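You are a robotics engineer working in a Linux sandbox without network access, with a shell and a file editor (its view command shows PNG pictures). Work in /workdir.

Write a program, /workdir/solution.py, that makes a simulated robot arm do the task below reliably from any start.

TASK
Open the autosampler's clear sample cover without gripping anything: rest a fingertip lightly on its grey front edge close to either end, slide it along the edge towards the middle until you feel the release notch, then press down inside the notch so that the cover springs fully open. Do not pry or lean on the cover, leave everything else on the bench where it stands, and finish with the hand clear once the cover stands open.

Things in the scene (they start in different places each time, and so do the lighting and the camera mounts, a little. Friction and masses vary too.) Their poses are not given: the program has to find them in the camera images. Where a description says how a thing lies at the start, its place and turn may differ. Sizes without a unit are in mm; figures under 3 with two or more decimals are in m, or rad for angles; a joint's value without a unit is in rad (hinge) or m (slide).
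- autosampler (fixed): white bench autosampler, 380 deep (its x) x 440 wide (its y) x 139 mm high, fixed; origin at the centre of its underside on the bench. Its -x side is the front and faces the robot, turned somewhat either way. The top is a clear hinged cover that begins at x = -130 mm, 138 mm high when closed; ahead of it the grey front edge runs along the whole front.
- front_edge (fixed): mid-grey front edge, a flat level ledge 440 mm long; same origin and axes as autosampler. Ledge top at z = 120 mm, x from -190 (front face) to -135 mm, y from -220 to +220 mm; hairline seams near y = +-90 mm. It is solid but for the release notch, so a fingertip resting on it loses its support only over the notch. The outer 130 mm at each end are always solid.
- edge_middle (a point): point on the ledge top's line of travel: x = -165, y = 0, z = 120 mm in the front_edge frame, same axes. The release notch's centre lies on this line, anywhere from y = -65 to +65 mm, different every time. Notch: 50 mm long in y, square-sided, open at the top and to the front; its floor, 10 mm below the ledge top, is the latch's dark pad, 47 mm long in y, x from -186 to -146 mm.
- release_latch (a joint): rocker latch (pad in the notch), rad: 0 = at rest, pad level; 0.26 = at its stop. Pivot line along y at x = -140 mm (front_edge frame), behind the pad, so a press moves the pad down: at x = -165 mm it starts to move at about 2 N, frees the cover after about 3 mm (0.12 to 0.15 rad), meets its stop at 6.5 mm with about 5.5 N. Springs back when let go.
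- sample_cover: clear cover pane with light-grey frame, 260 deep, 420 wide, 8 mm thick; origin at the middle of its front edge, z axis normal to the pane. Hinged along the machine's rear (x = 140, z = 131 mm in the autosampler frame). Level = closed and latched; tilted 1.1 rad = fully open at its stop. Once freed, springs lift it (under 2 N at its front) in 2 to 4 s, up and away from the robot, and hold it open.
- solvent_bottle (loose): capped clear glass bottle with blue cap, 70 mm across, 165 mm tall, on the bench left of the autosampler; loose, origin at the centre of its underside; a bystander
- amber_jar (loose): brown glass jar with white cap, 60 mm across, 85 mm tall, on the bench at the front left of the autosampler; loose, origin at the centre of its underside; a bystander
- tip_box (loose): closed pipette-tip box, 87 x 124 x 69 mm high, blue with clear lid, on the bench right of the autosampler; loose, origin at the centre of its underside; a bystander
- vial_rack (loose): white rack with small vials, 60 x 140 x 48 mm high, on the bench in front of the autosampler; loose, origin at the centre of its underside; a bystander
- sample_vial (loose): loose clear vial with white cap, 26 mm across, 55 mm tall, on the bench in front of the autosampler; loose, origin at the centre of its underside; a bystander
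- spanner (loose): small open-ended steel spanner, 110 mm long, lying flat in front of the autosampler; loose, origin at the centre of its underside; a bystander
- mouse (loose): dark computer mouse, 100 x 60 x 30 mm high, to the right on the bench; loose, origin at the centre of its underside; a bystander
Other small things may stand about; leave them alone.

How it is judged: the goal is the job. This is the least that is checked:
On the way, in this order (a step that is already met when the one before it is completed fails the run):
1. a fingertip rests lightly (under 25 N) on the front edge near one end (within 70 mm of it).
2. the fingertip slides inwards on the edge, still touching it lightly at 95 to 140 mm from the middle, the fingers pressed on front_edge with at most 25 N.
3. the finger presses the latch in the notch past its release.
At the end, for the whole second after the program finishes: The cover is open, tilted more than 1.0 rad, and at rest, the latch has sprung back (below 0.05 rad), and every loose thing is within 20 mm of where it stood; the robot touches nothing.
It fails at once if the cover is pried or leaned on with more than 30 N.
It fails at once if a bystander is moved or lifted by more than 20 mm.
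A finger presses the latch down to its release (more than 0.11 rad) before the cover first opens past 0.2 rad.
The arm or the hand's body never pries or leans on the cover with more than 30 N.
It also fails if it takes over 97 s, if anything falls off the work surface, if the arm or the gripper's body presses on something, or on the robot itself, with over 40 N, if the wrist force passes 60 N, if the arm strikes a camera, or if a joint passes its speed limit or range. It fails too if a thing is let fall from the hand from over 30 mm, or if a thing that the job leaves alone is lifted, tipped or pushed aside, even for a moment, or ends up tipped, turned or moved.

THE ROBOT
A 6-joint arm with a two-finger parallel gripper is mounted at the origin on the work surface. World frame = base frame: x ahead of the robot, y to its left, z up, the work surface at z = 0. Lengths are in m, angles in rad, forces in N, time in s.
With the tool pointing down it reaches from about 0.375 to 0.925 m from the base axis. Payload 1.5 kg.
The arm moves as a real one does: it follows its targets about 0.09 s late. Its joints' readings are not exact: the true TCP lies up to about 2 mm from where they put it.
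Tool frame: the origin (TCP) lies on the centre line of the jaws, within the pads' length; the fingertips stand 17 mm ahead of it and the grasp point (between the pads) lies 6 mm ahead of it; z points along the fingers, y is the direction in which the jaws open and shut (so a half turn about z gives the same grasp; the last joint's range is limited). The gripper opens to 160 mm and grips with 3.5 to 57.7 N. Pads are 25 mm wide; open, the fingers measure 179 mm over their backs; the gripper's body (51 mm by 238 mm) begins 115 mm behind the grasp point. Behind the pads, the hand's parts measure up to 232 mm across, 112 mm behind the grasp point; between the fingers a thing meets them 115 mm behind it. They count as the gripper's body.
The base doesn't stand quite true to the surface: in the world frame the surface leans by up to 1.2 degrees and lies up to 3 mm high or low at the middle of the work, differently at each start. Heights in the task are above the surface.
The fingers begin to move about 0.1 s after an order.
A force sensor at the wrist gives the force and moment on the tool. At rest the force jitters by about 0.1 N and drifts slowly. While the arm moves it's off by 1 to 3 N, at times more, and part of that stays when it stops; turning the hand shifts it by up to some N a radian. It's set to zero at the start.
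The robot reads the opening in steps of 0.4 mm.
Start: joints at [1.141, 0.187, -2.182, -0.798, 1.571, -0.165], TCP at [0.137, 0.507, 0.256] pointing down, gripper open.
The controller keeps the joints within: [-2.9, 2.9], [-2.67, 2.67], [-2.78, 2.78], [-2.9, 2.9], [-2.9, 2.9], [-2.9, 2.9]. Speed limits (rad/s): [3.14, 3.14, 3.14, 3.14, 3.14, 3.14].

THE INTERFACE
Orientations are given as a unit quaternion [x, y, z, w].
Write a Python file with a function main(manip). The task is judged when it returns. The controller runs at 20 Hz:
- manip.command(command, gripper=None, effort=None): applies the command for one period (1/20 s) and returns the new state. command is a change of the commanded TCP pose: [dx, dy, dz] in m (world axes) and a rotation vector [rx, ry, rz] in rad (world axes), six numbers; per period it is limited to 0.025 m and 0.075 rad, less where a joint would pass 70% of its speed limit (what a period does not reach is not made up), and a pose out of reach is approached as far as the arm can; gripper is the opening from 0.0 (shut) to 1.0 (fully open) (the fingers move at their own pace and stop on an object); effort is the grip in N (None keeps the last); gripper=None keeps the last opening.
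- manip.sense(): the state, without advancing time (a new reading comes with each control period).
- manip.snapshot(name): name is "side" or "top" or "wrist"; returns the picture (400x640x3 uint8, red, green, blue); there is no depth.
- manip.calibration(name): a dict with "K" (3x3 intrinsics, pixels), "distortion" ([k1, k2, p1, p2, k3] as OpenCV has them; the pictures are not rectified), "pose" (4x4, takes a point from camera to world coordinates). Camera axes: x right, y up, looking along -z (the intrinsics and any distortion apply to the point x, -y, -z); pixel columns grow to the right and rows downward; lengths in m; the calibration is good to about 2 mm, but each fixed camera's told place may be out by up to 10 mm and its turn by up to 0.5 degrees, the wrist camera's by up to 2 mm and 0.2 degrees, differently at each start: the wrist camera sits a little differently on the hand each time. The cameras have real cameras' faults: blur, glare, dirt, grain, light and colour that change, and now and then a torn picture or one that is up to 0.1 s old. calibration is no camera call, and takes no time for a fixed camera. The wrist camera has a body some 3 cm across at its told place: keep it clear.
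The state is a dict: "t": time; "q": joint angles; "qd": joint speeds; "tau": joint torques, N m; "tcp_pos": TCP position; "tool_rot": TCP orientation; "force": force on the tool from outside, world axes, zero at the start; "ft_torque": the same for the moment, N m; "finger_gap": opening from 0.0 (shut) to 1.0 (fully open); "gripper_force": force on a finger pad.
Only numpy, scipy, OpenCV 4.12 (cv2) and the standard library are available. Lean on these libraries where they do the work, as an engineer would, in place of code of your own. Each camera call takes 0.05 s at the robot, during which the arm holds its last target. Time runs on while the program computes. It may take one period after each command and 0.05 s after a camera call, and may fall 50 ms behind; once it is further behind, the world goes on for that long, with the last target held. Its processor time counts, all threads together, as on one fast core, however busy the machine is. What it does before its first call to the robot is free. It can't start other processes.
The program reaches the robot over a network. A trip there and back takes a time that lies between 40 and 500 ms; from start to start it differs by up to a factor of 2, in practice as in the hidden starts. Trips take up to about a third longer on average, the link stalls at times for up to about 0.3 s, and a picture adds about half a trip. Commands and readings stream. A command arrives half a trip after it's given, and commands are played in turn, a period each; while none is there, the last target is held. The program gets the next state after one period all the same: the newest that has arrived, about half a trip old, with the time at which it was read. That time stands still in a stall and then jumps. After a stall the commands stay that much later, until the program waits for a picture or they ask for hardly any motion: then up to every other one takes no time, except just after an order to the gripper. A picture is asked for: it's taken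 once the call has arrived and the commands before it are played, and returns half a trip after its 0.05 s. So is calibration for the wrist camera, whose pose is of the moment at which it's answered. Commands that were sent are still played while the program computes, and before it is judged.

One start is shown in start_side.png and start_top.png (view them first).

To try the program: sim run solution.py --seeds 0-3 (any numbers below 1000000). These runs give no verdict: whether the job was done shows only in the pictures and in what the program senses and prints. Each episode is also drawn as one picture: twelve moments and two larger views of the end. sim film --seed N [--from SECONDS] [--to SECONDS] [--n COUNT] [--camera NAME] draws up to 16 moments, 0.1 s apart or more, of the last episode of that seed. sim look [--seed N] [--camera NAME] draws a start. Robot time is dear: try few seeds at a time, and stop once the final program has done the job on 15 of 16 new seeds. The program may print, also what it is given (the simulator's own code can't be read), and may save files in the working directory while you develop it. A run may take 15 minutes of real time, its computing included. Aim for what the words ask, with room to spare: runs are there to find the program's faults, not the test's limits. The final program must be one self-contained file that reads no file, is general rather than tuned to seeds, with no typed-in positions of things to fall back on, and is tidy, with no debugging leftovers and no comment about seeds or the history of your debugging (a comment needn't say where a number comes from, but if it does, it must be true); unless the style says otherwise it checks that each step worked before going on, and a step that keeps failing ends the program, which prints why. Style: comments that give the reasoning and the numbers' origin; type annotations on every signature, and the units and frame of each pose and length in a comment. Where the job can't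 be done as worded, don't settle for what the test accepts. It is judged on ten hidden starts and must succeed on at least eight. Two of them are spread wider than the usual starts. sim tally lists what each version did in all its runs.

View /workdir/start_side.png

View /workdir/start_top.png

```bash
cd /workdir; ls -la; sim --help; sim run --help; sim look --help; sim film --help; nproc; python3 -c "import cv2,scipy,numpy;print(cv2.__version__,scipy.__version__,numpy.__version__)"; python3 -c "import matplotlib"
```

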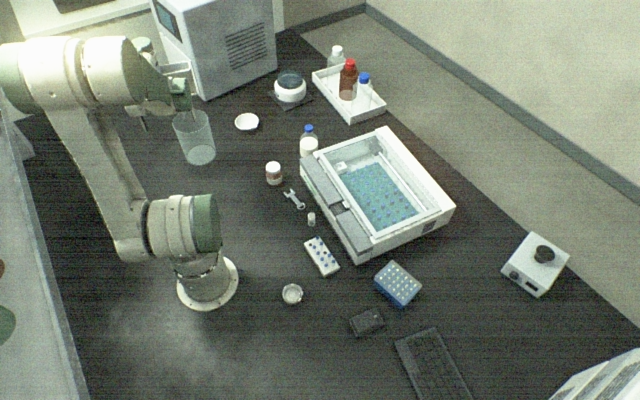

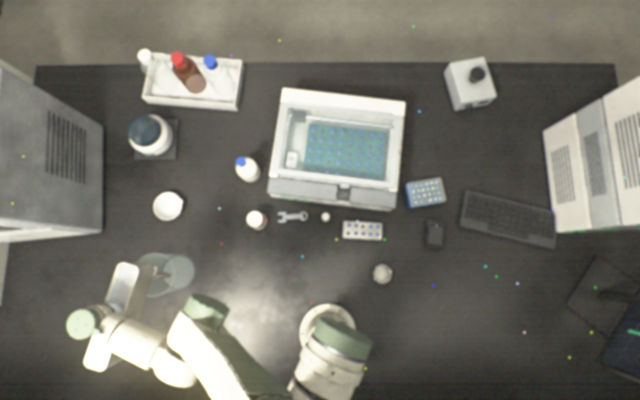

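```text
total 768
drwxr-xr-x  3 agent agent   4096 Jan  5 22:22 .
drwxr-xr-x 23 root  root    4096 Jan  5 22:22 ..
drwxr-xr-x  2 agent agent   4096 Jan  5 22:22 pics
-rw-r--r--  1 agent agent 470580 Jan  1  1970 start_side.png
-rw-r--r--  1 agent agent 299185 Jan  1  1970 start_top.png
usage: sim [-h] {run,look,film,tally} ...

positional arguments:
  {run,look,film,tally}

options:
  -h, --help            show this help message and exit
usage: sim run [-h] [--seeds SEEDS] [--film] program

positional arguments:
  program

options:
  -h, --help     show this help message and exit
  --seeds SEEDS
  --film
usage: sim look [-h] [--seed SEED] [--camera CAMERA]

options:
  -h, --help       show this help message and exit
  --seed SEED
  --camera CAMERA
usage: sim film [-h] [--seed SEED] [--from START] [--to STOP] [--n N]
                [--camera CAMERA]

options:
  -h, --help       show this help message and exit
  --seed SEED
  --from START
  --to STOP
  --n N
  --camera CAMERA
4
4.12.0 1.16.1 2.3.5
Traceback (most recent call last):
  File "<string>", line 1, in <module>
    import matplotlib
ModuleNotFoundError: No module named 'matplotlib'
```

```bash
cd /workdir; for s in 1 2 3; do sim look --seed $s; done; sim look --seed 1 --camera wrist; ls pics; sim tally
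```

```text
picture: /workdir/pics/look_1.png
picture: /workdir/pics/look_2.png
picture: /workdir/pics/look_3.png
picture: /workdir/pics/look_4.png
look_1.png
look_2.png
look_3.png
look_4.png
no runs yet
```

View /workdir/pics/look_1.png

View /workdir/pics/look_2.png

View /workdir/pics/look_3.png

View /workdir/pics/look_4.png

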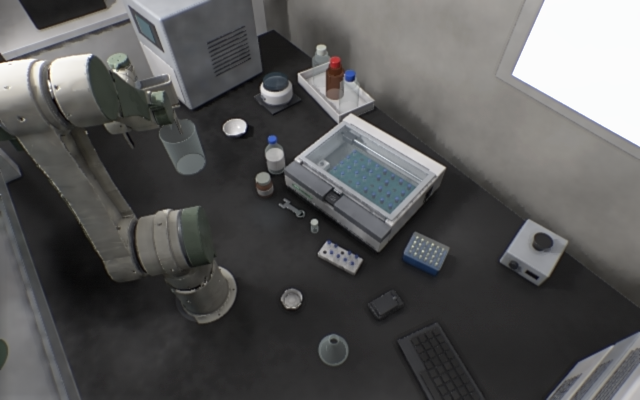

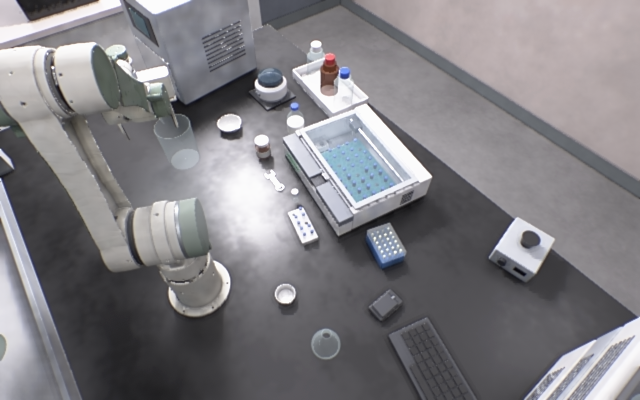

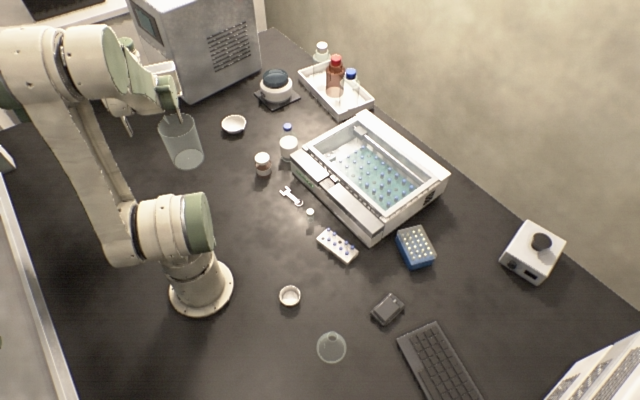

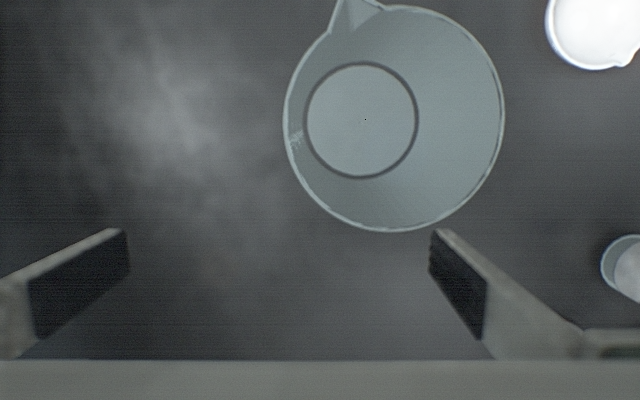

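```bash
cd /workdir; mkdir -p data; cat > cap.py <<'E'
import numpy as np, pickle, os, time
def main(manip):
    s=manip.sense()
    d={'s':s}
    for n in ('top','side','wrist'):
        d[n]=[manip.snapshot(n) for _ in range(3 if n!='wrist' else 1)]; d[n+'_cal']=manip.calibration(n)
        print(n, manip.sense()['t'])
    np.set_printoptions(precision=4,suppress=True)
    k='%.5f'%d['top_cal']['pose'][0][3]
    print(k, s, d['top_cal'],d['side_cal'],d['wrist_cal'])
    pickle.dump(d,open('/workdir/data/cap_%s.pkl'%k,'wb'))
E
sim run cap.py --seeds 0-1; ls data
```

```text
seed 0: ran (2.98 s)
  peaks (forces smoothed over 0.04 s; joint_speed as a share of its limit): {'wrist_N': 0.05, 'joint_speed': 0.0}
  printed:
    top 0.6167
    side 1.2417
    wrist 1.6333
    0.27664 {'t': 0.0, 'q': array([ 1.1408,  0.1926, -2.1816, -0.792 ,  1.5709, -0.1652]), 'qd': array([ 0.0003, -0.0001, -0.0004, -0.0003, -0.0008, -0.    ]), 'tau': array([ -0.1367, -32.3575,  21.3967,  -4.9468,  -0.0189,   0.0016]), 'tcp_pos': array([0.1366, 0.5049, 0.2514]), 'tool_rot': array([ 0.7942,  0.6076, -0.005 ,  0.0026]), 'force': array([0., 0., 0.]), 'ft_torque': array([-0.    , -0.0004,  0.0003]), 'gripper_force': 0.0, 'finger_gap': 1.0003750937734435} {'K': array([[334.8571,   0.    , 323.7857],
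           [  0.    , 334.8571, 199.5   ],
           [  0.    ,   0.    ,   1.    ]]), 'distortion': array([-0.0212,  0.    ,  0.    ,  0.    ,  0.    ]), 'pose': array([[-0.0101,  0.9837, -0.1793,  0.2766],
           [-0.9999, -0.0117, -0.0077, -0.0134],
           [-0.0096,  0.1792,  0.9838,  1.2284],
           [ 0.    ,  0.    ,  0.    ,  1.    ]])} {'K': array([[391.58,   0.  , 319.92],
           [  0.  , 391.13, 198.51],
           [  0.  ,   0.  ,   1.  ]]), 'distortion': array([-0.0539,  0.0591, -0.0008,  0.0007, -0.0192]), 'pose': array([[ 0.8105,  0.4661, -0.3548,  0.0018],
           [-0.5857,  0.6383, -0.4995, -0.6702],
           [-0.0063,  0.6126,  0.7904,  1.1573],
           [ 0.    ,  0.    ,  0.    ,  1.    ]])} {'K': array([[394.23,   0.  , 322.97],
           [  0.  , 393.26, 207.03],
           [  0.  ,   0.  ,   1.  ]]), 'distortion': array([-0.0543,  0.0575,  0.0001,  0.0002, -0.0194]), 'pose': array([[ 0.9652,  0.2549,  0.0594,  0.1763],
           [-0.2617,  0.9421,  0.2098,  0.5636],
           [-0.0025, -0.2181,  0.9759,  0.4319],
           [ 0.    ,  0.    ,  0.    ,  1.    ]])}
seed 1: ran (2.87 s)
  peaks (forces smoothed over 0.04 s; joint_speed as a share of its limit): {'wrist_N': 0.43, 'joint_speed': 0.0}
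  printed:
    top 0.5833
    side 1.1917
    wrist 1.5167
    0.27351 {'t': 0.0, 'q': array([ 1.141 ,  0.1923, -2.1896, -0.7919,  1.571 , -0.1652]), 'qd': array([-0.0005, -0.0007,  0.0005, -0.0006,  0.0008,  0.0005]), 'tau': array([ -0.5696, -31.3205,  19.6486,  -5.0907,  -0.0422,   0.0074]), 'tcp_pos': array([0.1348, 0.5013, 0.2481]), 'tool_rot': array([ 0.7942,  0.6076, -0.0085,  0.0044]), 'force': array([0., 0., 0.]), 'ft_torque': array([0.0048, 0.0032, 0.0018]), 'gripper_force': 0.0, 'finger_gap': 1.0003750937734435} {'K': array([[334.8571,   0.    , 323.7857],
           [  0.    , 334.8571, 199.5   ],
           [  0.    ,   0.    ,   1.    ]]), 'distortion': array([-0.0212,  0.    ,  0.    ,  0.    ,  0.    ]), 'pose': array([[-0.0201,  0.9851, -0.171 ,  0.2735],
           [-0.9998, -0.0206, -0.001 ,  0.0134],
           [-0.0045,  0.1709,  0.9853,  1.2477],
           [ 0.    ,  0.    ,  0.    ,  1.    ]])} {'K': array([[391.58,   0.  , 319.92],
           [  0.  , 391.13, 198.51],
           [  0.  ,   0.  ,   1.  ]]), 'distortion': array([-0.0539,  0.0591, -0.0008,  0.0007, -0.0192]), 'pose': array([[ 0.7921,  0.507 , -0.34  ,  0.0203],
           [-0.6097,  0.6301, -0.4809, -0.6417],
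           [-0.0296,  0.5882,  0.8082,  1.1861],
           [ 0.    ,  0.    ,  0.    ,  1.    ]])} {'K': array([[394.23,   0.  , 322.97],
           [  0.  , 393.26, 207.03],
           [  0.  ,   0.  ,   1.  ]]), 'distortion': array([-0.0543,  0.0575,  0.0001,  0.0002, -0.0194]), 'pose': array([[ 0.9652,  0.2539,  0.0628,  0.1751],
           [-0.2616,  0.9405,  0.2171,  0.5612],
           [-0.0039, -0.2259,  0.9741,  0.4278],
           [ 0.    ,  0.    ,  0.    ,  1.    ]])}
2 run
cap_0.27351.pkl
cap_0.27664.pkl
```

```bash
cd /workdir; cat > rect.py <<'E'
import numpy as np, pickle, glob, cv2
def project(cal,P):
    T=np.linalg.inv(cal['pose']); c=(P@T[:3,:3].T+T[:3,3])*[1,-1,-1]
    return cv2.projectPoints(c.reshape(-1,1,3),np.zeros(3),np.zeros(3),cal['K'],cal['distortion'])[0].reshape(P.shape[:-1]+(2,))
out=[]
for f in sorted(glob.glob('data/cap*')):
    d=pickle.load(open(f,'rb'))
    X,Y=np.meshgrid(np.arange(1.0,0.3,-0.001),np.arange(0.35,-0.35,-0.001),indexing='ij')
    uv=project(d['top_cal'],np.dstack([X,Y,X*0+.13])).astype('f4')
    out.append(cv2.remap(d['top'][0],uv,None,cv2.INTER_CUBIC))
cv2.imwrite('pics/r.png',np.hstack(out))
E
python3 rect.py; for s in 2 3 4 5 6 7 8 9 10 11 12 13; do p=$(sim look --seed $s --camera top | cut -d' ' -f2); mv $p data/top_$s.png; done
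python3 -c "
import cv2,numpy as np
I=[cv2.imread('data/top_%d.png'%s)[20:300,120:520] for s in range(2,14)]
cv2.imwrite('pics/m.png',np.vstack([np.hstack(I[i:i+4]) for i in (0,4,8)]))"
```

View /workdir/pics/r.png

View /workdir/pics/m.png

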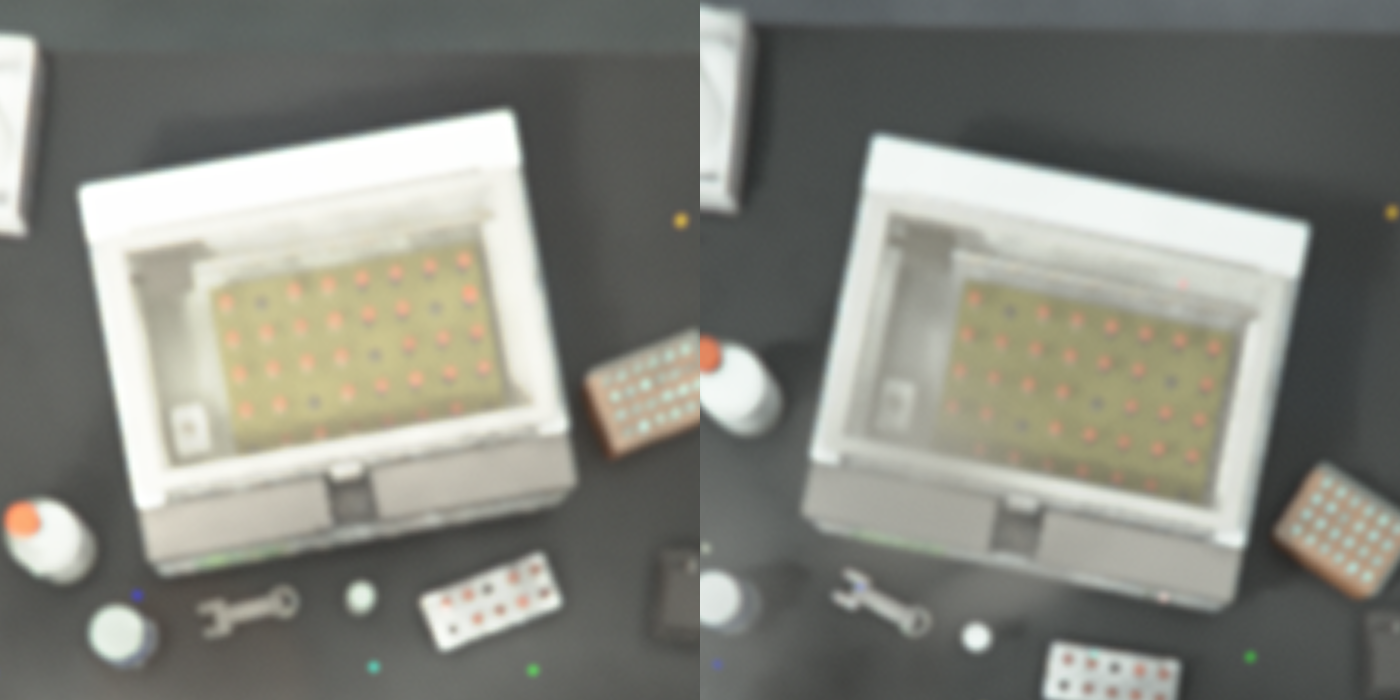

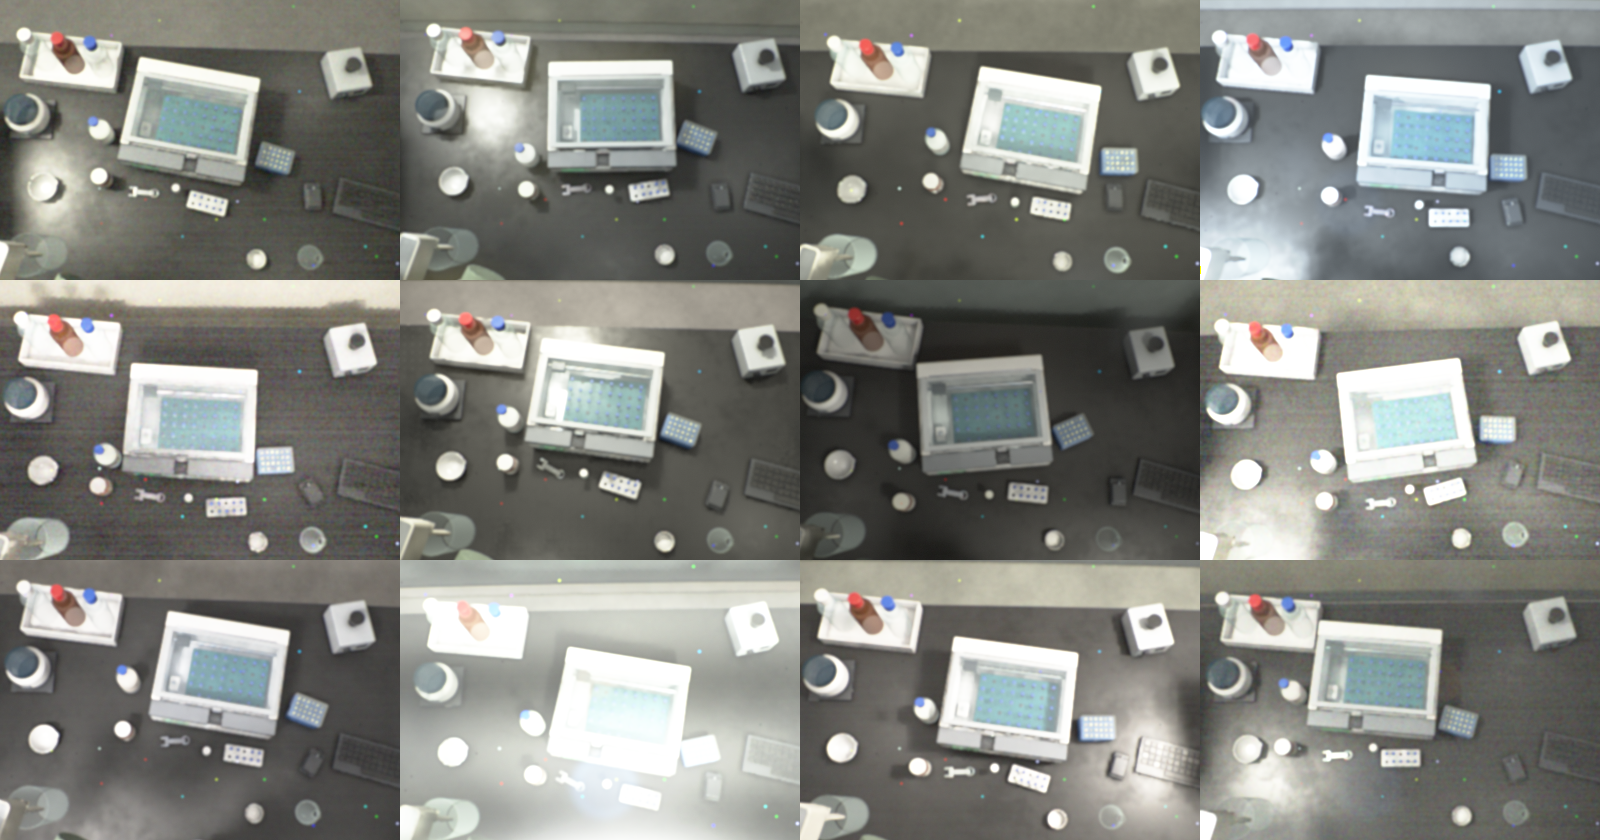

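```bash
cd /workdir; cat > base.py <<'E'
import numpy as np, cv2, pickle, time
from scipy.spatial.transform import Rotation as Rot
def project(cal,P):
    T=np.linalg.inv(cal['pose']); c=(P@T[:3,:3].T+T[:3,3])*[1,-1,-1]
    return cv2.projectPoints(c.reshape(-1,1,3),np.zeros(3),np.zeros(3),cal['K'],cal['distortion'])[0].reshape(P.shape[:-1]+(2,))
def coarse(img,cal):
    st=0.005
    xs=np.arange(0.15,1.2,st); ys=np.arange(-0.6,0.6,st)
    X,Y=np.meshgrid(xs,ys,indexing='ij')
    uv=project(cal,np.dstack([X,Y,X*0+.135])).astype('f4')
    g=cv2.remap(cv2.cvtColor(img,cv2.COLOR_RGB2GRAY).astype('f4'),uv,None,cv2.INTER_LINEAR,borderMode=cv2.BORDER_REPLICATE)
    g=cv2.GaussianBlur(g,(0,0),1.0)
    G=np.dstack(np.gradient(g)); m=np.linalg.norm(G,axis=2,keepdims=True)
    G=(G/(m+np.percentile(m,85))).astype('f4')
    h=62; res=[]
    for yaw in np.radians(np.arange(-40,41,2)):
        R=Rot.from_euler('z',yaw).as_matrix()[:2,:2]
        T=np.zeros((2*h+1,2*h+1,2),'f4')
        for a,b,n in [((.19,-.22),(.19,.22),(-1,0)),((-.19,.22),(.19,.22),(0,-1)),((-.19,-.22),(.19,-.22),(0,1)),((-.2,-.22),(-.2,.22),(1,0))]:
            p=np.rint(np.linspace(a,b,70)@R.T/st).astype(int)+h
            np.add.at(T,(p[:,0],p[:,1]),R@n/280)
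        s=cv2.matchTemplate(G,T,cv2.TM_CCORR); i,j=np.unravel_index(s.argmax(),s.shape)
        res.append((s.max(),xs[i+h],ys[j+h],yaw))
    return max(res)
class Arm:
    def __init__(s,m):
        s.m=m; s.s=m.sense(); s.p=np.array(s.s['tcp_pos']); s.R=Rot.from_quat(s.s['tool_rot']); s.log=[]; s.tag=''
    def step(s,dp=np.zeros(3),dr=np.zeros(3),**k):
        s.s=s.m.command(np.r_[dp,dr],**k); s.p=s.p+dp; s.R=Rot.from_rotvec(dr)*s.R
        s.log.append(dict(s.s,cmd=s.p.copy(),cmdR=s.R.as_quat(),tag=s.tag))
    def hold(s,t):
        for _ in range(round(t*20)): s.step()
    def move(s,p,R=None,v=0.25,w=0.8):
        dp=p-s.p; dr=np.zeros(3) if R is None else (R*s.R.inv()).as_rotvec()
        n=int(max(8,np.linalg.norm(dp)/v*30,np.linalg.norm(dr)/w*30))
        u=np.linspace(0,1,n+1)
        for f in np.diff(3*u*u-2*u**3): s.step(dp*f,dr*f)
def hand(yaw,tilt): return Rot.from_euler('z',yaw)*Rot.from_euler('y',-tilt)*Rot.from_euler('x',np.pi)
E
cat > t1.py <<'E'
from base import *
import glob
d=pickle.load(open('data/cap_0.27664.pkl','rb')); cal=d['top_cal']; I=[]
for s in range(2,14):
    im=cv2.imread('data/top_%d.png'%s); t=time.process_time(); sc,x,y,yaw=coarse(im[...,::-1].copy(),cal); print(s,sc,x,y,np.degrees(yaw),time.process_time()-t)
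    P=Rot.from_euler('z',yaw).apply([[.19,.22,.139],[.19,-.22,.139],[-.19,-.22,.12],[-.19,.22,.12]])+[x,y,0]
    cv2.polylines(im,[project(cal,P).round().astype('i4')],True,(0,0,255)); I.append(im[20:300,120:520])
cv2.imwrite('pics/m.png',np.vstack([np.hstack(I[i:i+4]) for i in (0,4,8)]))
E
python3 t1.py
```

View /workdir/pics/m.png

```text
2 0.71530044 0.6950000000000005 0.045000000000000595 -12.000000000000002 0.136093028
3 0.6924553 0.7150000000000005 -0.02999999999999947 0.0 0.12814951800000007
4 0.74800545 0.6600000000000005 -0.09999999999999953 -12.000000000000002 0.12870780000000015
5 0.7607033 0.6450000000000005 -0.07499999999999951 -6.000000000000001 0.12747055799999996
6 0.72857916 0.6200000000000004 0.04000000000000059 -4.0 0.1277230410000001
7 0.6003963 0.7050000000000005 0.020000000000000573 -8.0 0.12758806099999997
8 0.7646073 0.6450000000000005 0.06500000000000061 4.0 0.12888870800000007
9 0.78880596 0.6250000000000004 -0.009999999999999454 6.000000000000001 0.13281047999999984
10 0.7299059 0.7150000000000005 -0.0599999999999995 -10.0 0.1327409669999997
11 0.7153617 0.5850000000000004 -0.0599999999999995 -12.000000000000002 0.13054737100000002
12 0.7196065 0.6300000000000004 -0.024999999999999467 -8.0 0.12892028
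13 0.7217332 0.7050000000000005 0.09000000000000064 -6.000000000000001 0.129634861
```

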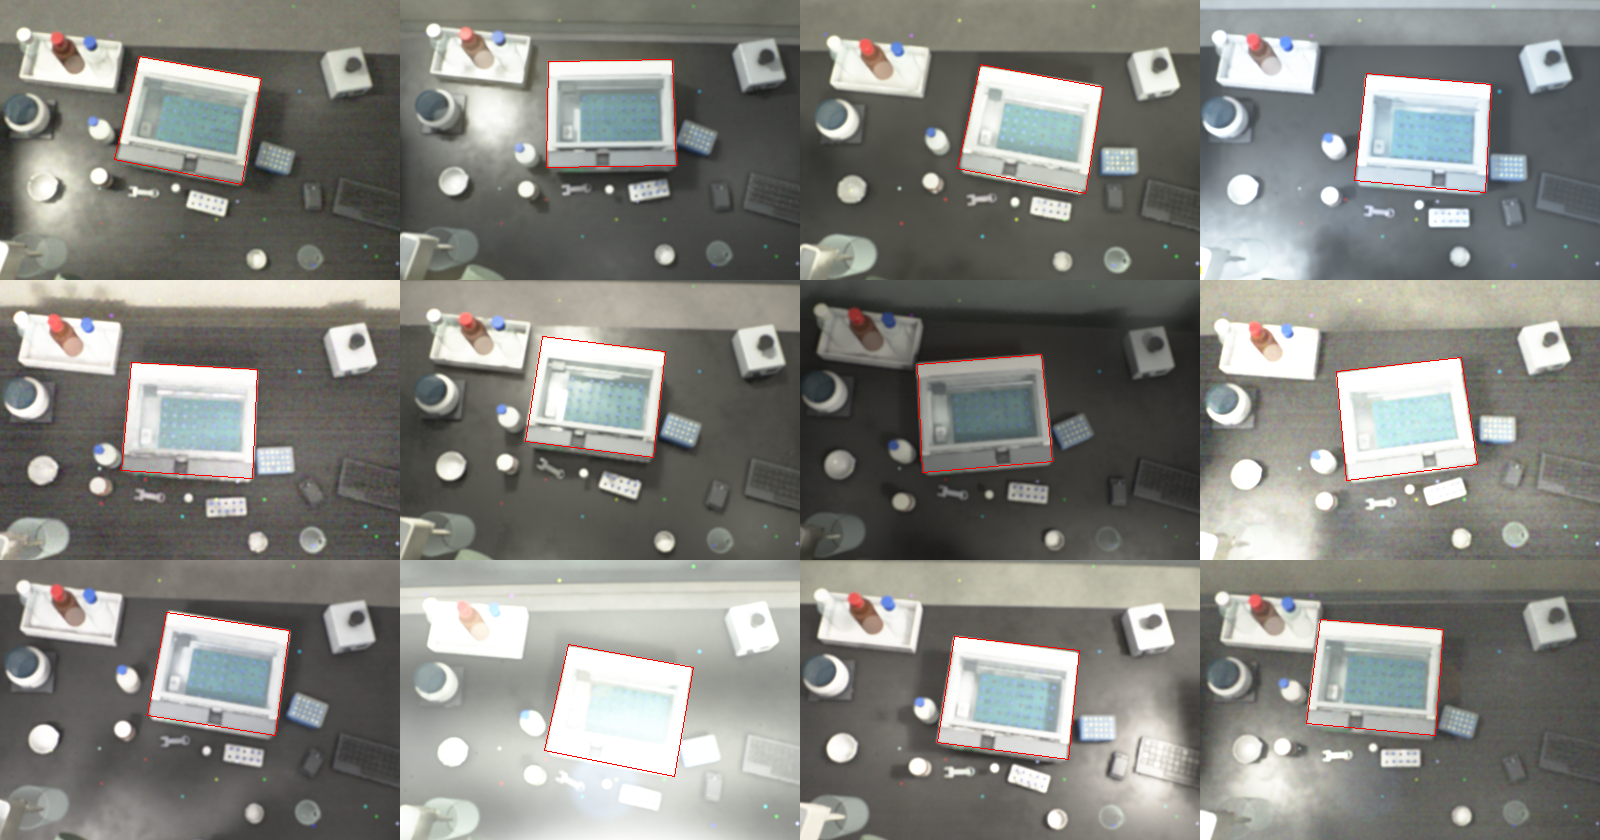

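```bash
cd /workdir; cat base.py > e1.py; cat >> e1.py <<'E'
def main(m):
    np.set_printoptions(precision=4,suppress=True)
    a=Arm(m); cal=m.calibration('top'); top=m.snapshot('top')
    sc,x,y,yaw=coarse(top,cal); print(sc,x,y,yaw)
    W=lambda p: Rot.from_euler('z',yaw).apply(p)+[x,y,0]
    a.move(a.p+[0,0,.1])
    views=[]
    a.move(np.array([.42,.33,.35]),hand(0.65,0))
    for p,t,g in [((-.10,0,.35),0,1),((-.165,0,.28),0,1),((-.165,.15,.20),0.1,1),((-.165,0,.20),0.1,1),((-.165,-.15,.20),0.1,1),((-.165,-.15,.17),0.17,0)]:
        a.step(gripper=g); a.move(W(p),hand(yaw,t)); a.hold(.5 if g else 1.5)
        views.append((m.snapshot('wrist'),m.calibration('wrist'),m.snapshot('side'))); s=m.sense()
        print(s['t'],s['q'],s['tcp_pos']-a.p,(Rot.from_quat(s['tool_rot'])*a.R.inv()).as_rotvec(),s['force'],s['finger_gap'])
    pickle.dump(dict(views=views,log=a.log,co=(x,y,yaw),top=(top,cal),side=m.calibration('side')),open('/workdir/data/e1_%.5f.pkl'%cal['pose'][0][3],'wb'))
E
sim run e1.py --seeds 0; sim run e1.py --seeds 11
python3 -c "
import cv2,numpy as np,pickle,glob
I=[v[0][...,::-1] for f in sorted(glob.glob('data/e1*')) for v in pickle.load(open(f,'rb'))['views']]
cv2.imwrite('pics/m.png',np.vstack([np.hstack(I[i:i+3]) for i in (0,3,6,9)]))"
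```

View /workdir/pics/m.png

```text
seed 0: ran (17.58 s, 0.12 s of it while the program computed)
  peaks (forces smoothed over 0.04 s; joint_speed as a share of its limit): {'wrist_N': 2.56, 'joint_speed': 0.4}
  printed:
    0.76492655 0.6300000000000004 -0.004999999999999449 -0.20943951023931956
    5.9167 [-0.128   0.0441 -1.9913 -0.4756  1.568   0.0813] [0.0008 0.0019 0.0041] [-0.0042 -0.0106  0.0001] [ 0.3938 -0.4961  0.0426] 1.0003750937734435
    7.5917 [-0.1167  0.0052 -2.2849 -0.7305  1.5678  0.0927] [0.0009 0.0018 0.0042] [-0.0043 -0.0108 -0.    ] [ 0.4113 -0.4996 -0.0444] 1.0003750937734435
    9.7333 [ 0.2007  0.3394 -2.321  -1.1918  1.5246  0.408 ] [0.0011 0.0018 0.0045] [-0.0042 -0.0115 -0.0004] [ 0.2506 -0.5767  0.0234] 1.0003750937734435
    11.7333 [-0.1109  0.2484 -2.5061 -1.2942  1.5581  0.0976] [0.0008 0.002  0.0041] [-0.0041 -0.0106  0.0001] [ 0.3911 -0.4973 -0.0434] 1.0003750937734435
    13.6833 [-0.4643  0.2176 -2.5573 -1.3122  1.5969 -0.2538] [0.0009 0.002  0.0041] [-0.0042 -0.0105  0.0003] [ 0.4506 -0.4436  0.1125] 1.0003750937734435
    16.225 [-0.4761  0.4116 -2.6521 -1.6683  1.6164 -0.2624] [0.0009 0.0018 0.0041] [-0.0042 -0.0106 -0.0004] [ 0.3723 -0.5576  0.0404] 0.0023818454613653414
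seed 0 drawn, picture: /workdir/pics/film_3_0.png
1 run
seed 11: ran (18.95 s, 0.11 s of it while the program computed)
  peaks (forces smoothed over 0.04 s; joint_speed as a share of its limit): {'wrist_N': 4.15, 'joint_speed': 0.44}
  printed:
    0.6983011 0.5750000000000004 -0.034999999999999476 -0.17453292519943295
    6.2833 [-0.2137 -0.0924 -2.1234 -0.4717  1.5694 -0.0396] [0.0008 0.002  0.0041] [-0.0038 -0.0108  0.0004] [-0.1728  0.0948  0.0146] 1.0003750937734435
    8.1583 [-0.2205 -0.1429 -2.4164 -0.7143  1.5693 -0.046 ] [0.0009 0.0018 0.0042] [-0.004 -0.011  0.   ] [0.0155 0.0621 0.1261] 1.0003750937734435
    10.4417 [ 0.1481  0.2341 -2.5214 -1.2905  1.5338  0.3208] [0.001  0.0018 0.0044] [-0.0037 -0.0115 -0.0002] [-0.1662  0.1542  0.2231] 1.0003750937734435
    12.6417 [-0.2233  0.1568 -2.6665 -1.3634  1.5744 -0.0489] [0.0007 0.002  0.004 ] [-0.0037 -0.0105  0.0002] [-0.0544  0.1422  0.1883] 1.0003750937734435
    14.8917 [-0.612   0.1515 -2.6564 -1.3387  1.6162 -0.4356] [0.0009 0.002  0.004 ] [-0.0037 -0.0107  0.0003] [-0.1328  0.1502  0.1157] 1.0003750937734435
    17.5667 [-0.6334  0.3911 -2.7614 -1.7454  1.649  -0.4523] [0.0008 0.0018 0.0041] [-0.0038 -0.0107 -0.0003] [-0.1269  0.1146 -0.0074] 0.0023818454613653414
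seed 11 drawn, picture: /workdir/pics/film_4_11.png
1 run
```

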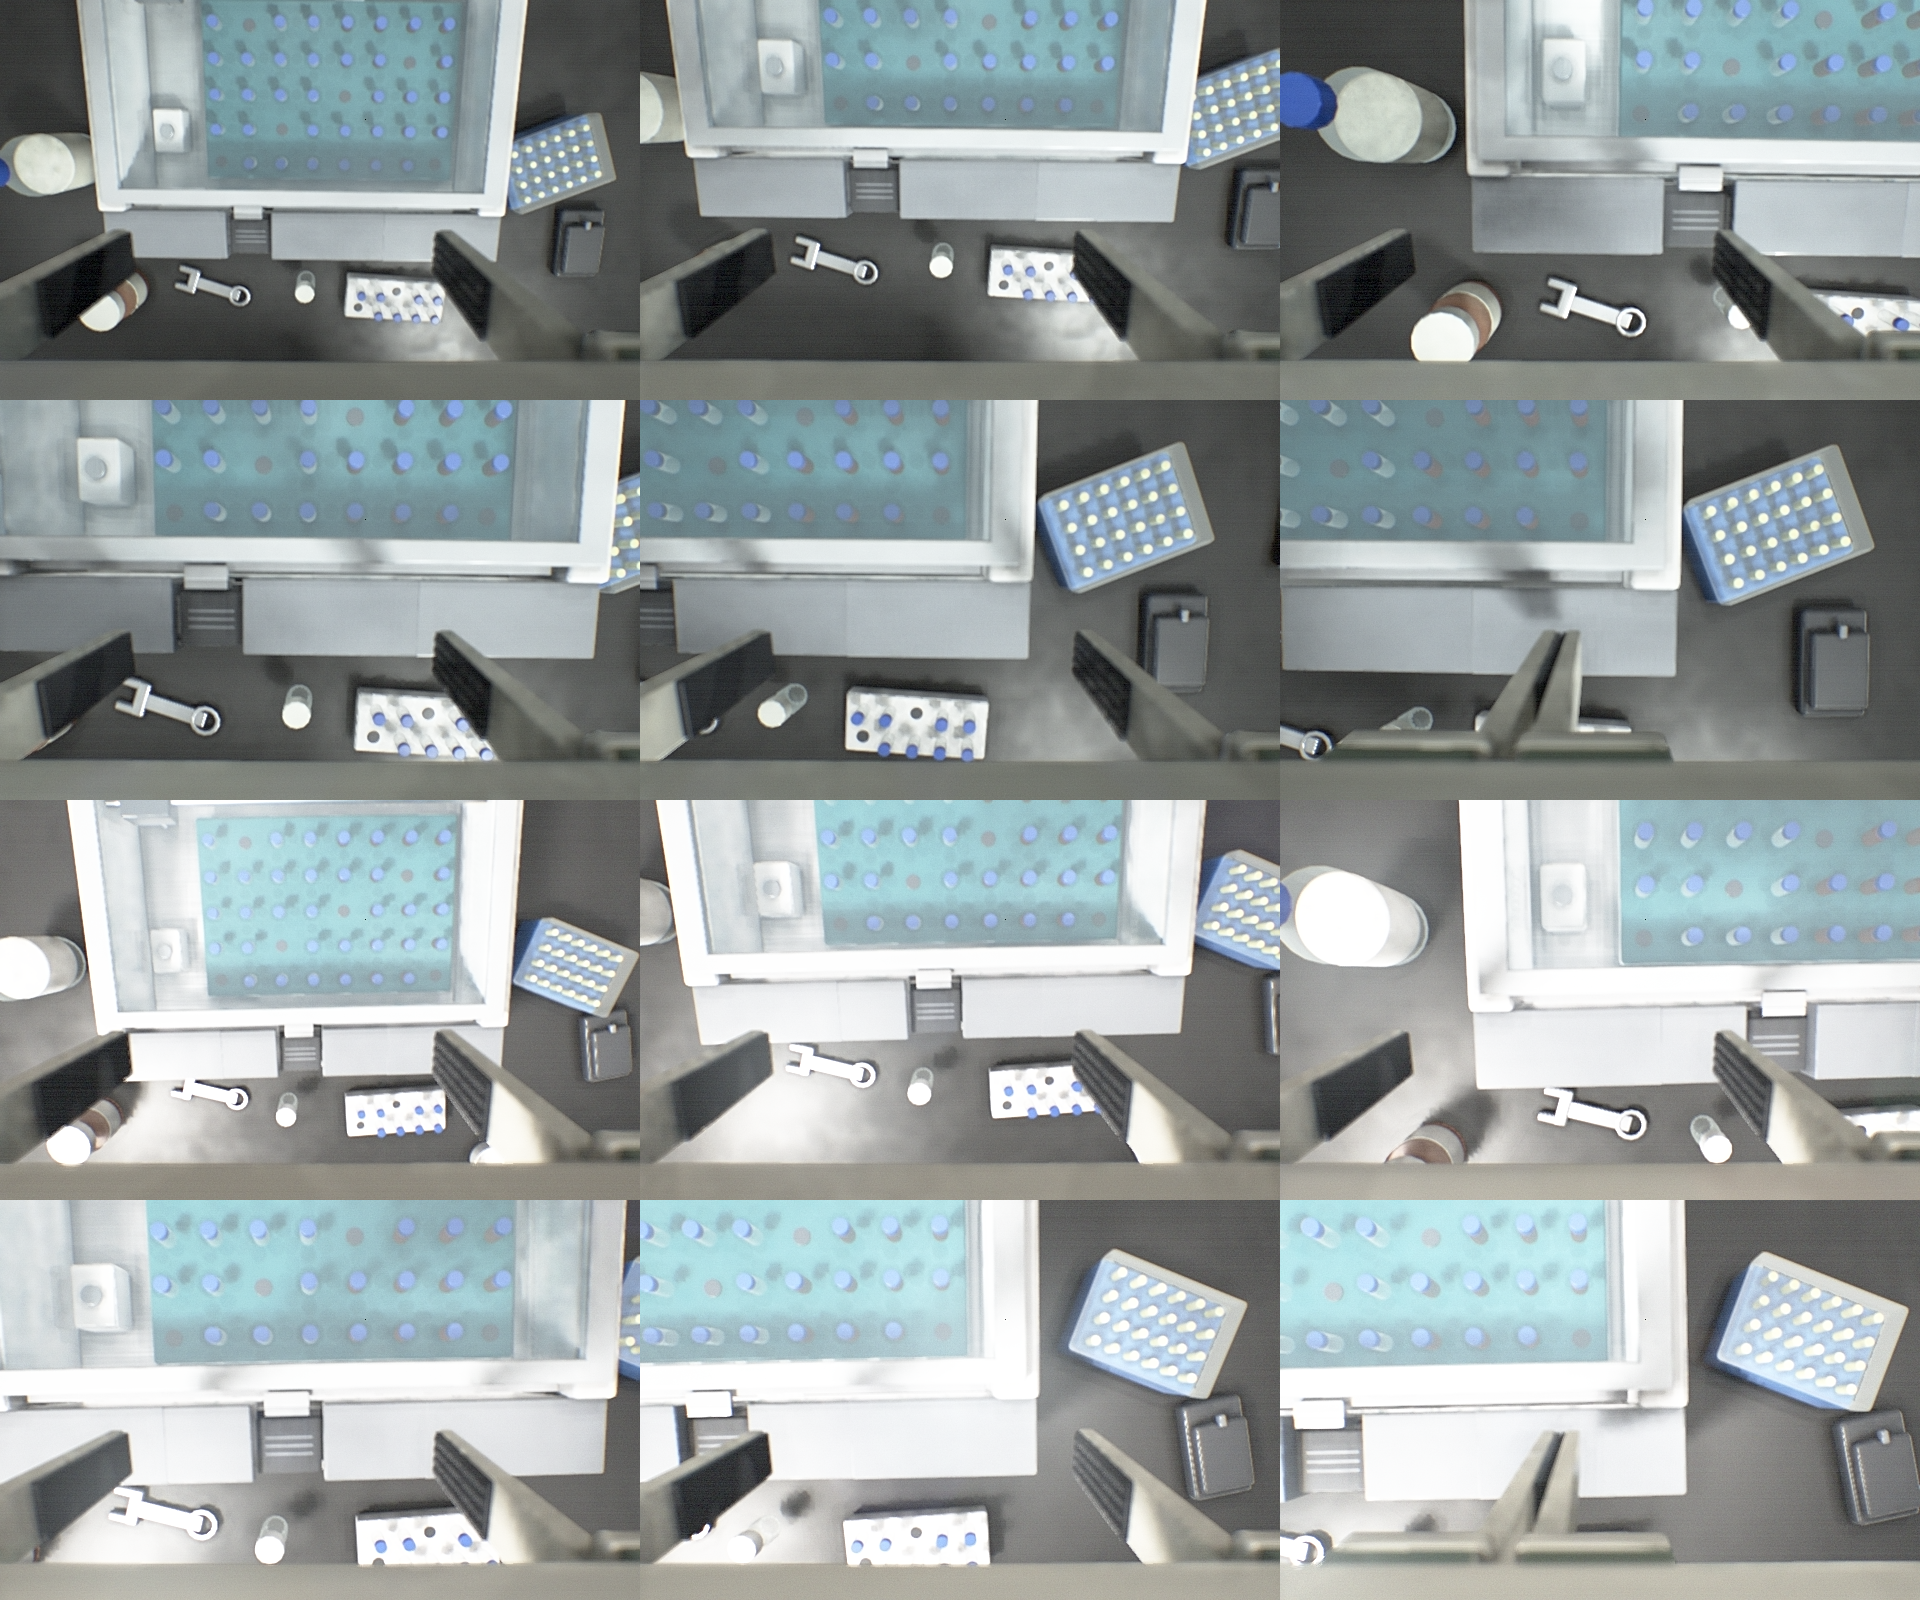

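```bash
cd /workdir; cat > t2.py <<'E'
from base import *
import glob
np.set_printoptions(precision=4,suppress=True,linewidth=160)
D=[pickle.load(open(f,'rb')) for f in sorted(glob.glob('data/e1*'))]
for d in D:
  for l in d['log'][:6]: print(l['t'],l['tcp_pos'],l['cmd'],l['q'],l['force'])
L=[l for d in D for l in d['log']]
q=np.array([l['q'] for l in L]); p=np.array([l['tcp_pos'] for l in L]); z=Rot.from_quat([l['tool_rot'] for l in L]).as_matrix()[:,:,2]
from scipy.optimize import least_squares
def fk(x,q,z):
    d1,a2,a3,d4,d5,d6,a1=x
    t2=q[:,1]; t3=q[:,1]-q[:,2]; t4=t3+q[:,3]
    r=a1+a2*np.sin(t2)+a3*np.sin(t3)+d5*np.sin(t4); h=d1+a2*np.cos(t2)+a3*np.cos(t3)+d5*np.cos(t4)
    c,s=np.cos(q[:,0]),np.sin(q[:,0])
    return np.c_[r*c-d4*s,r*s+d4*c,h]+d6*z
r=least_squares(lambda x:(fk(x,q,z)-p).ravel(),[.2,.4,.4,0,.1,.3,0]); print(r.x,np.abs(r.fun).max())
for d in D:
    l=d['log'][-1]; R=Rot.from_quat(l['tool_rot']); c=d['views'][-1][1]['pose']
    print(R.inv().apply(c[:3,3]-l['tcp_pos']), R.inv().as_matrix()@c[:3,:3])
F=np.array([l['force'] for l in D[1]['log']]); print(F[::6])
cv2.imwrite('pics/m.png',np.hstack([cv2.resize(D[0]['views'][i][2][50:330,150:480,::-1],None,fx=3,fy=3,interpolation=cv2.INTER_CUBIC) for i in (2,5)]))
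E
python3 t2.py
```

View /workdir/pics/m.png

View /workdir/pics/film_4_11.png

```text
0.35 [0.1366 0.5049 0.2515] [0.1366 0.5049 0.2534] [ 1.1407  0.1925 -2.1815 -0.7919  1.5708 -0.1652] [-0.0306  0.0051 -0.0371]
0.35 [0.1366 0.5049 0.2515] [0.1366 0.5049 0.2589] [ 1.1407  0.1925 -2.1815 -0.7919  1.5708 -0.1652] [-0.0306  0.0051 -0.0371]
0.4417 [0.1366 0.5049 0.2515] [0.1366 0.5049 0.2671] [ 1.1407  0.1925 -2.1815 -0.7919  1.5708 -0.1652] [-0.0058  0.0682  0.0119]
0.525 [0.1366 0.5049 0.2515] [0.1366 0.5049 0.2774] [ 1.1407  0.1925 -2.1815 -0.7919  1.5708 -0.1652] [ 0.1113 -0.0152  0.1094]
0.575 [0.1366 0.5049 0.2515] [0.1366 0.5049 0.2891] [ 1.1407  0.1925 -2.1815 -0.7919  1.5708 -0.1652] [-0.0196 -0.0855  0.0094]
0.625 [0.1366 0.5048 0.2515] [0.1366 0.5049 0.3015] [ 1.1407  0.1923 -2.1812 -0.7909  1.5709 -0.1652] [ 0.1138  0.2834 -0.3838]
0.3333 [0.1365 0.5049 0.2514] [0.1366 0.5049 0.2538] [ 1.1408  0.1926 -2.1815 -0.792   1.5709 -0.1652] [-0.0446  0.0496 -0.0746]
0.3917 [0.1366 0.5049 0.2515] [0.1366 0.5049 0.2601] [ 1.1408  0.1926 -2.1815 -0.792   1.5709 -0.1652] [-0.0036 -0.0086 -0.0071]
0.4417 [0.1366 0.5049 0.2515] [0.1366 0.5049 0.2697] [ 1.1408  0.1926 -2.1815 -0.792   1.5709 -0.1652] [-0.1735 -0.0464  0.0275]
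0.475 [0.1365 0.5049 0.2514] [0.1366 0.5049 0.2815] [ 1.1408  0.1925 -2.1813 -0.7913  1.5709 -0.1652] [ 0.0721  0.0915 -0.2913]
0.5167 [0.1364 0.5043 0.2518] [0.1366 0.5049 0.2946] [ 1.1406  0.1908 -2.1801 -0.786   1.5709 -0.1652] [ 0.2264  0.4161 -1.4731]
0.5917 [0.1356 0.5027 0.2575] [0.1366 0.5049 0.3082] [ 1.1406  0.1763 -2.1701 -0.7557  1.5709 -0.1652] [-0.9203 -0.2442 -3.3937]
[0.3396 0.4205 0.3339 0.0863 0.2065 0.2582 0.    ] 3.885780586188048e-16
[ 0.065   0.0227 -0.1812] [[ 0.      0.9783  0.2072]
 [ 1.     -0.0001  0.0005]
 [ 0.0005  0.2072 -0.9783]]
[ 0.065   0.0227 -0.1812] [[ 0.      0.9783  0.2072]
 [ 1.     -0.0001  0.0005]
 [ 0.0005  0.2072 -0.9783]]
[[-0.0446  0.0496 -0.0746]
 [-0.436   0.588  -1.9072]
 [-0.0861  0.5259  1.91  ]
 [-0.6899  0.4516 -0.6303]
 [-0.817   0.6438 -0.18  ]
 [ 0.032   0.088  -0.1571]
 [-0.4701  0.4896  0.1057]
 [ 0.394   0.3784 -0.601 ]
 [ 0.9075  0.002  -0.7692]
 [ 0.4581 -0.4524  0.0844]
 [ 0.4246 -0.3301 -0.2004]
 [-0.384   0.039  -0.8911]
 [-0.1958  0.2568 -0.6668]
 [ 0.5102 -0.8156  0.3612]
 [ 0.8958 -0.1286 -0.3872]
 [ 0.6034 -1.1036 -0.2215]
 [ 0.125  -0.2452 -0.0973]
 [ 0.4235 -0.5135  0.0573]
 [ 1.0637 -1.3927  2.1713]
 [-0.8691 -0.136  -1.2185]
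 [ 0.252  -0.4796  0.0485]
 [ 0.4739 -0.4942 -0.1034]
 [ 0.2907 -1.2065  0.7322]
 [ 0.3854 -0.7573  0.6923]
 [ 0.4438 -0.3815 -0.877 ]
 [ 0.2087 -0.6003  0.2731]
 [ 0.2652 -0.5525  0.0015]
 [ 0.1281  0.6488 -0.2783]
 [ 0.7117 -1.5257  0.2004]
 [-0.6966 -2.7283  0.2852]
 [ 0.366  -0.637  -0.0232]
 [ 0.3587 -0.112  -0.0377]
 [ 0.3393  0.8701 -0.1217]
 [-0.0325 -0.7373 -0.0619]
 [ 0.2495 -0.809   0.1516]
 [ 0.2514 -0.6323  0.0994]
 [ 1.0688 -0.5873  1.4534]
 [-0.2596 -0.4557 -1.5269]
 [ 0.3    -0.7112  0.0587]
 [ 0.3696 -0.6082 -0.0104]
 [ 0.3785 -0.7304  0.0434]
 [ 0.3301 -0.5703  0.1448]]
```

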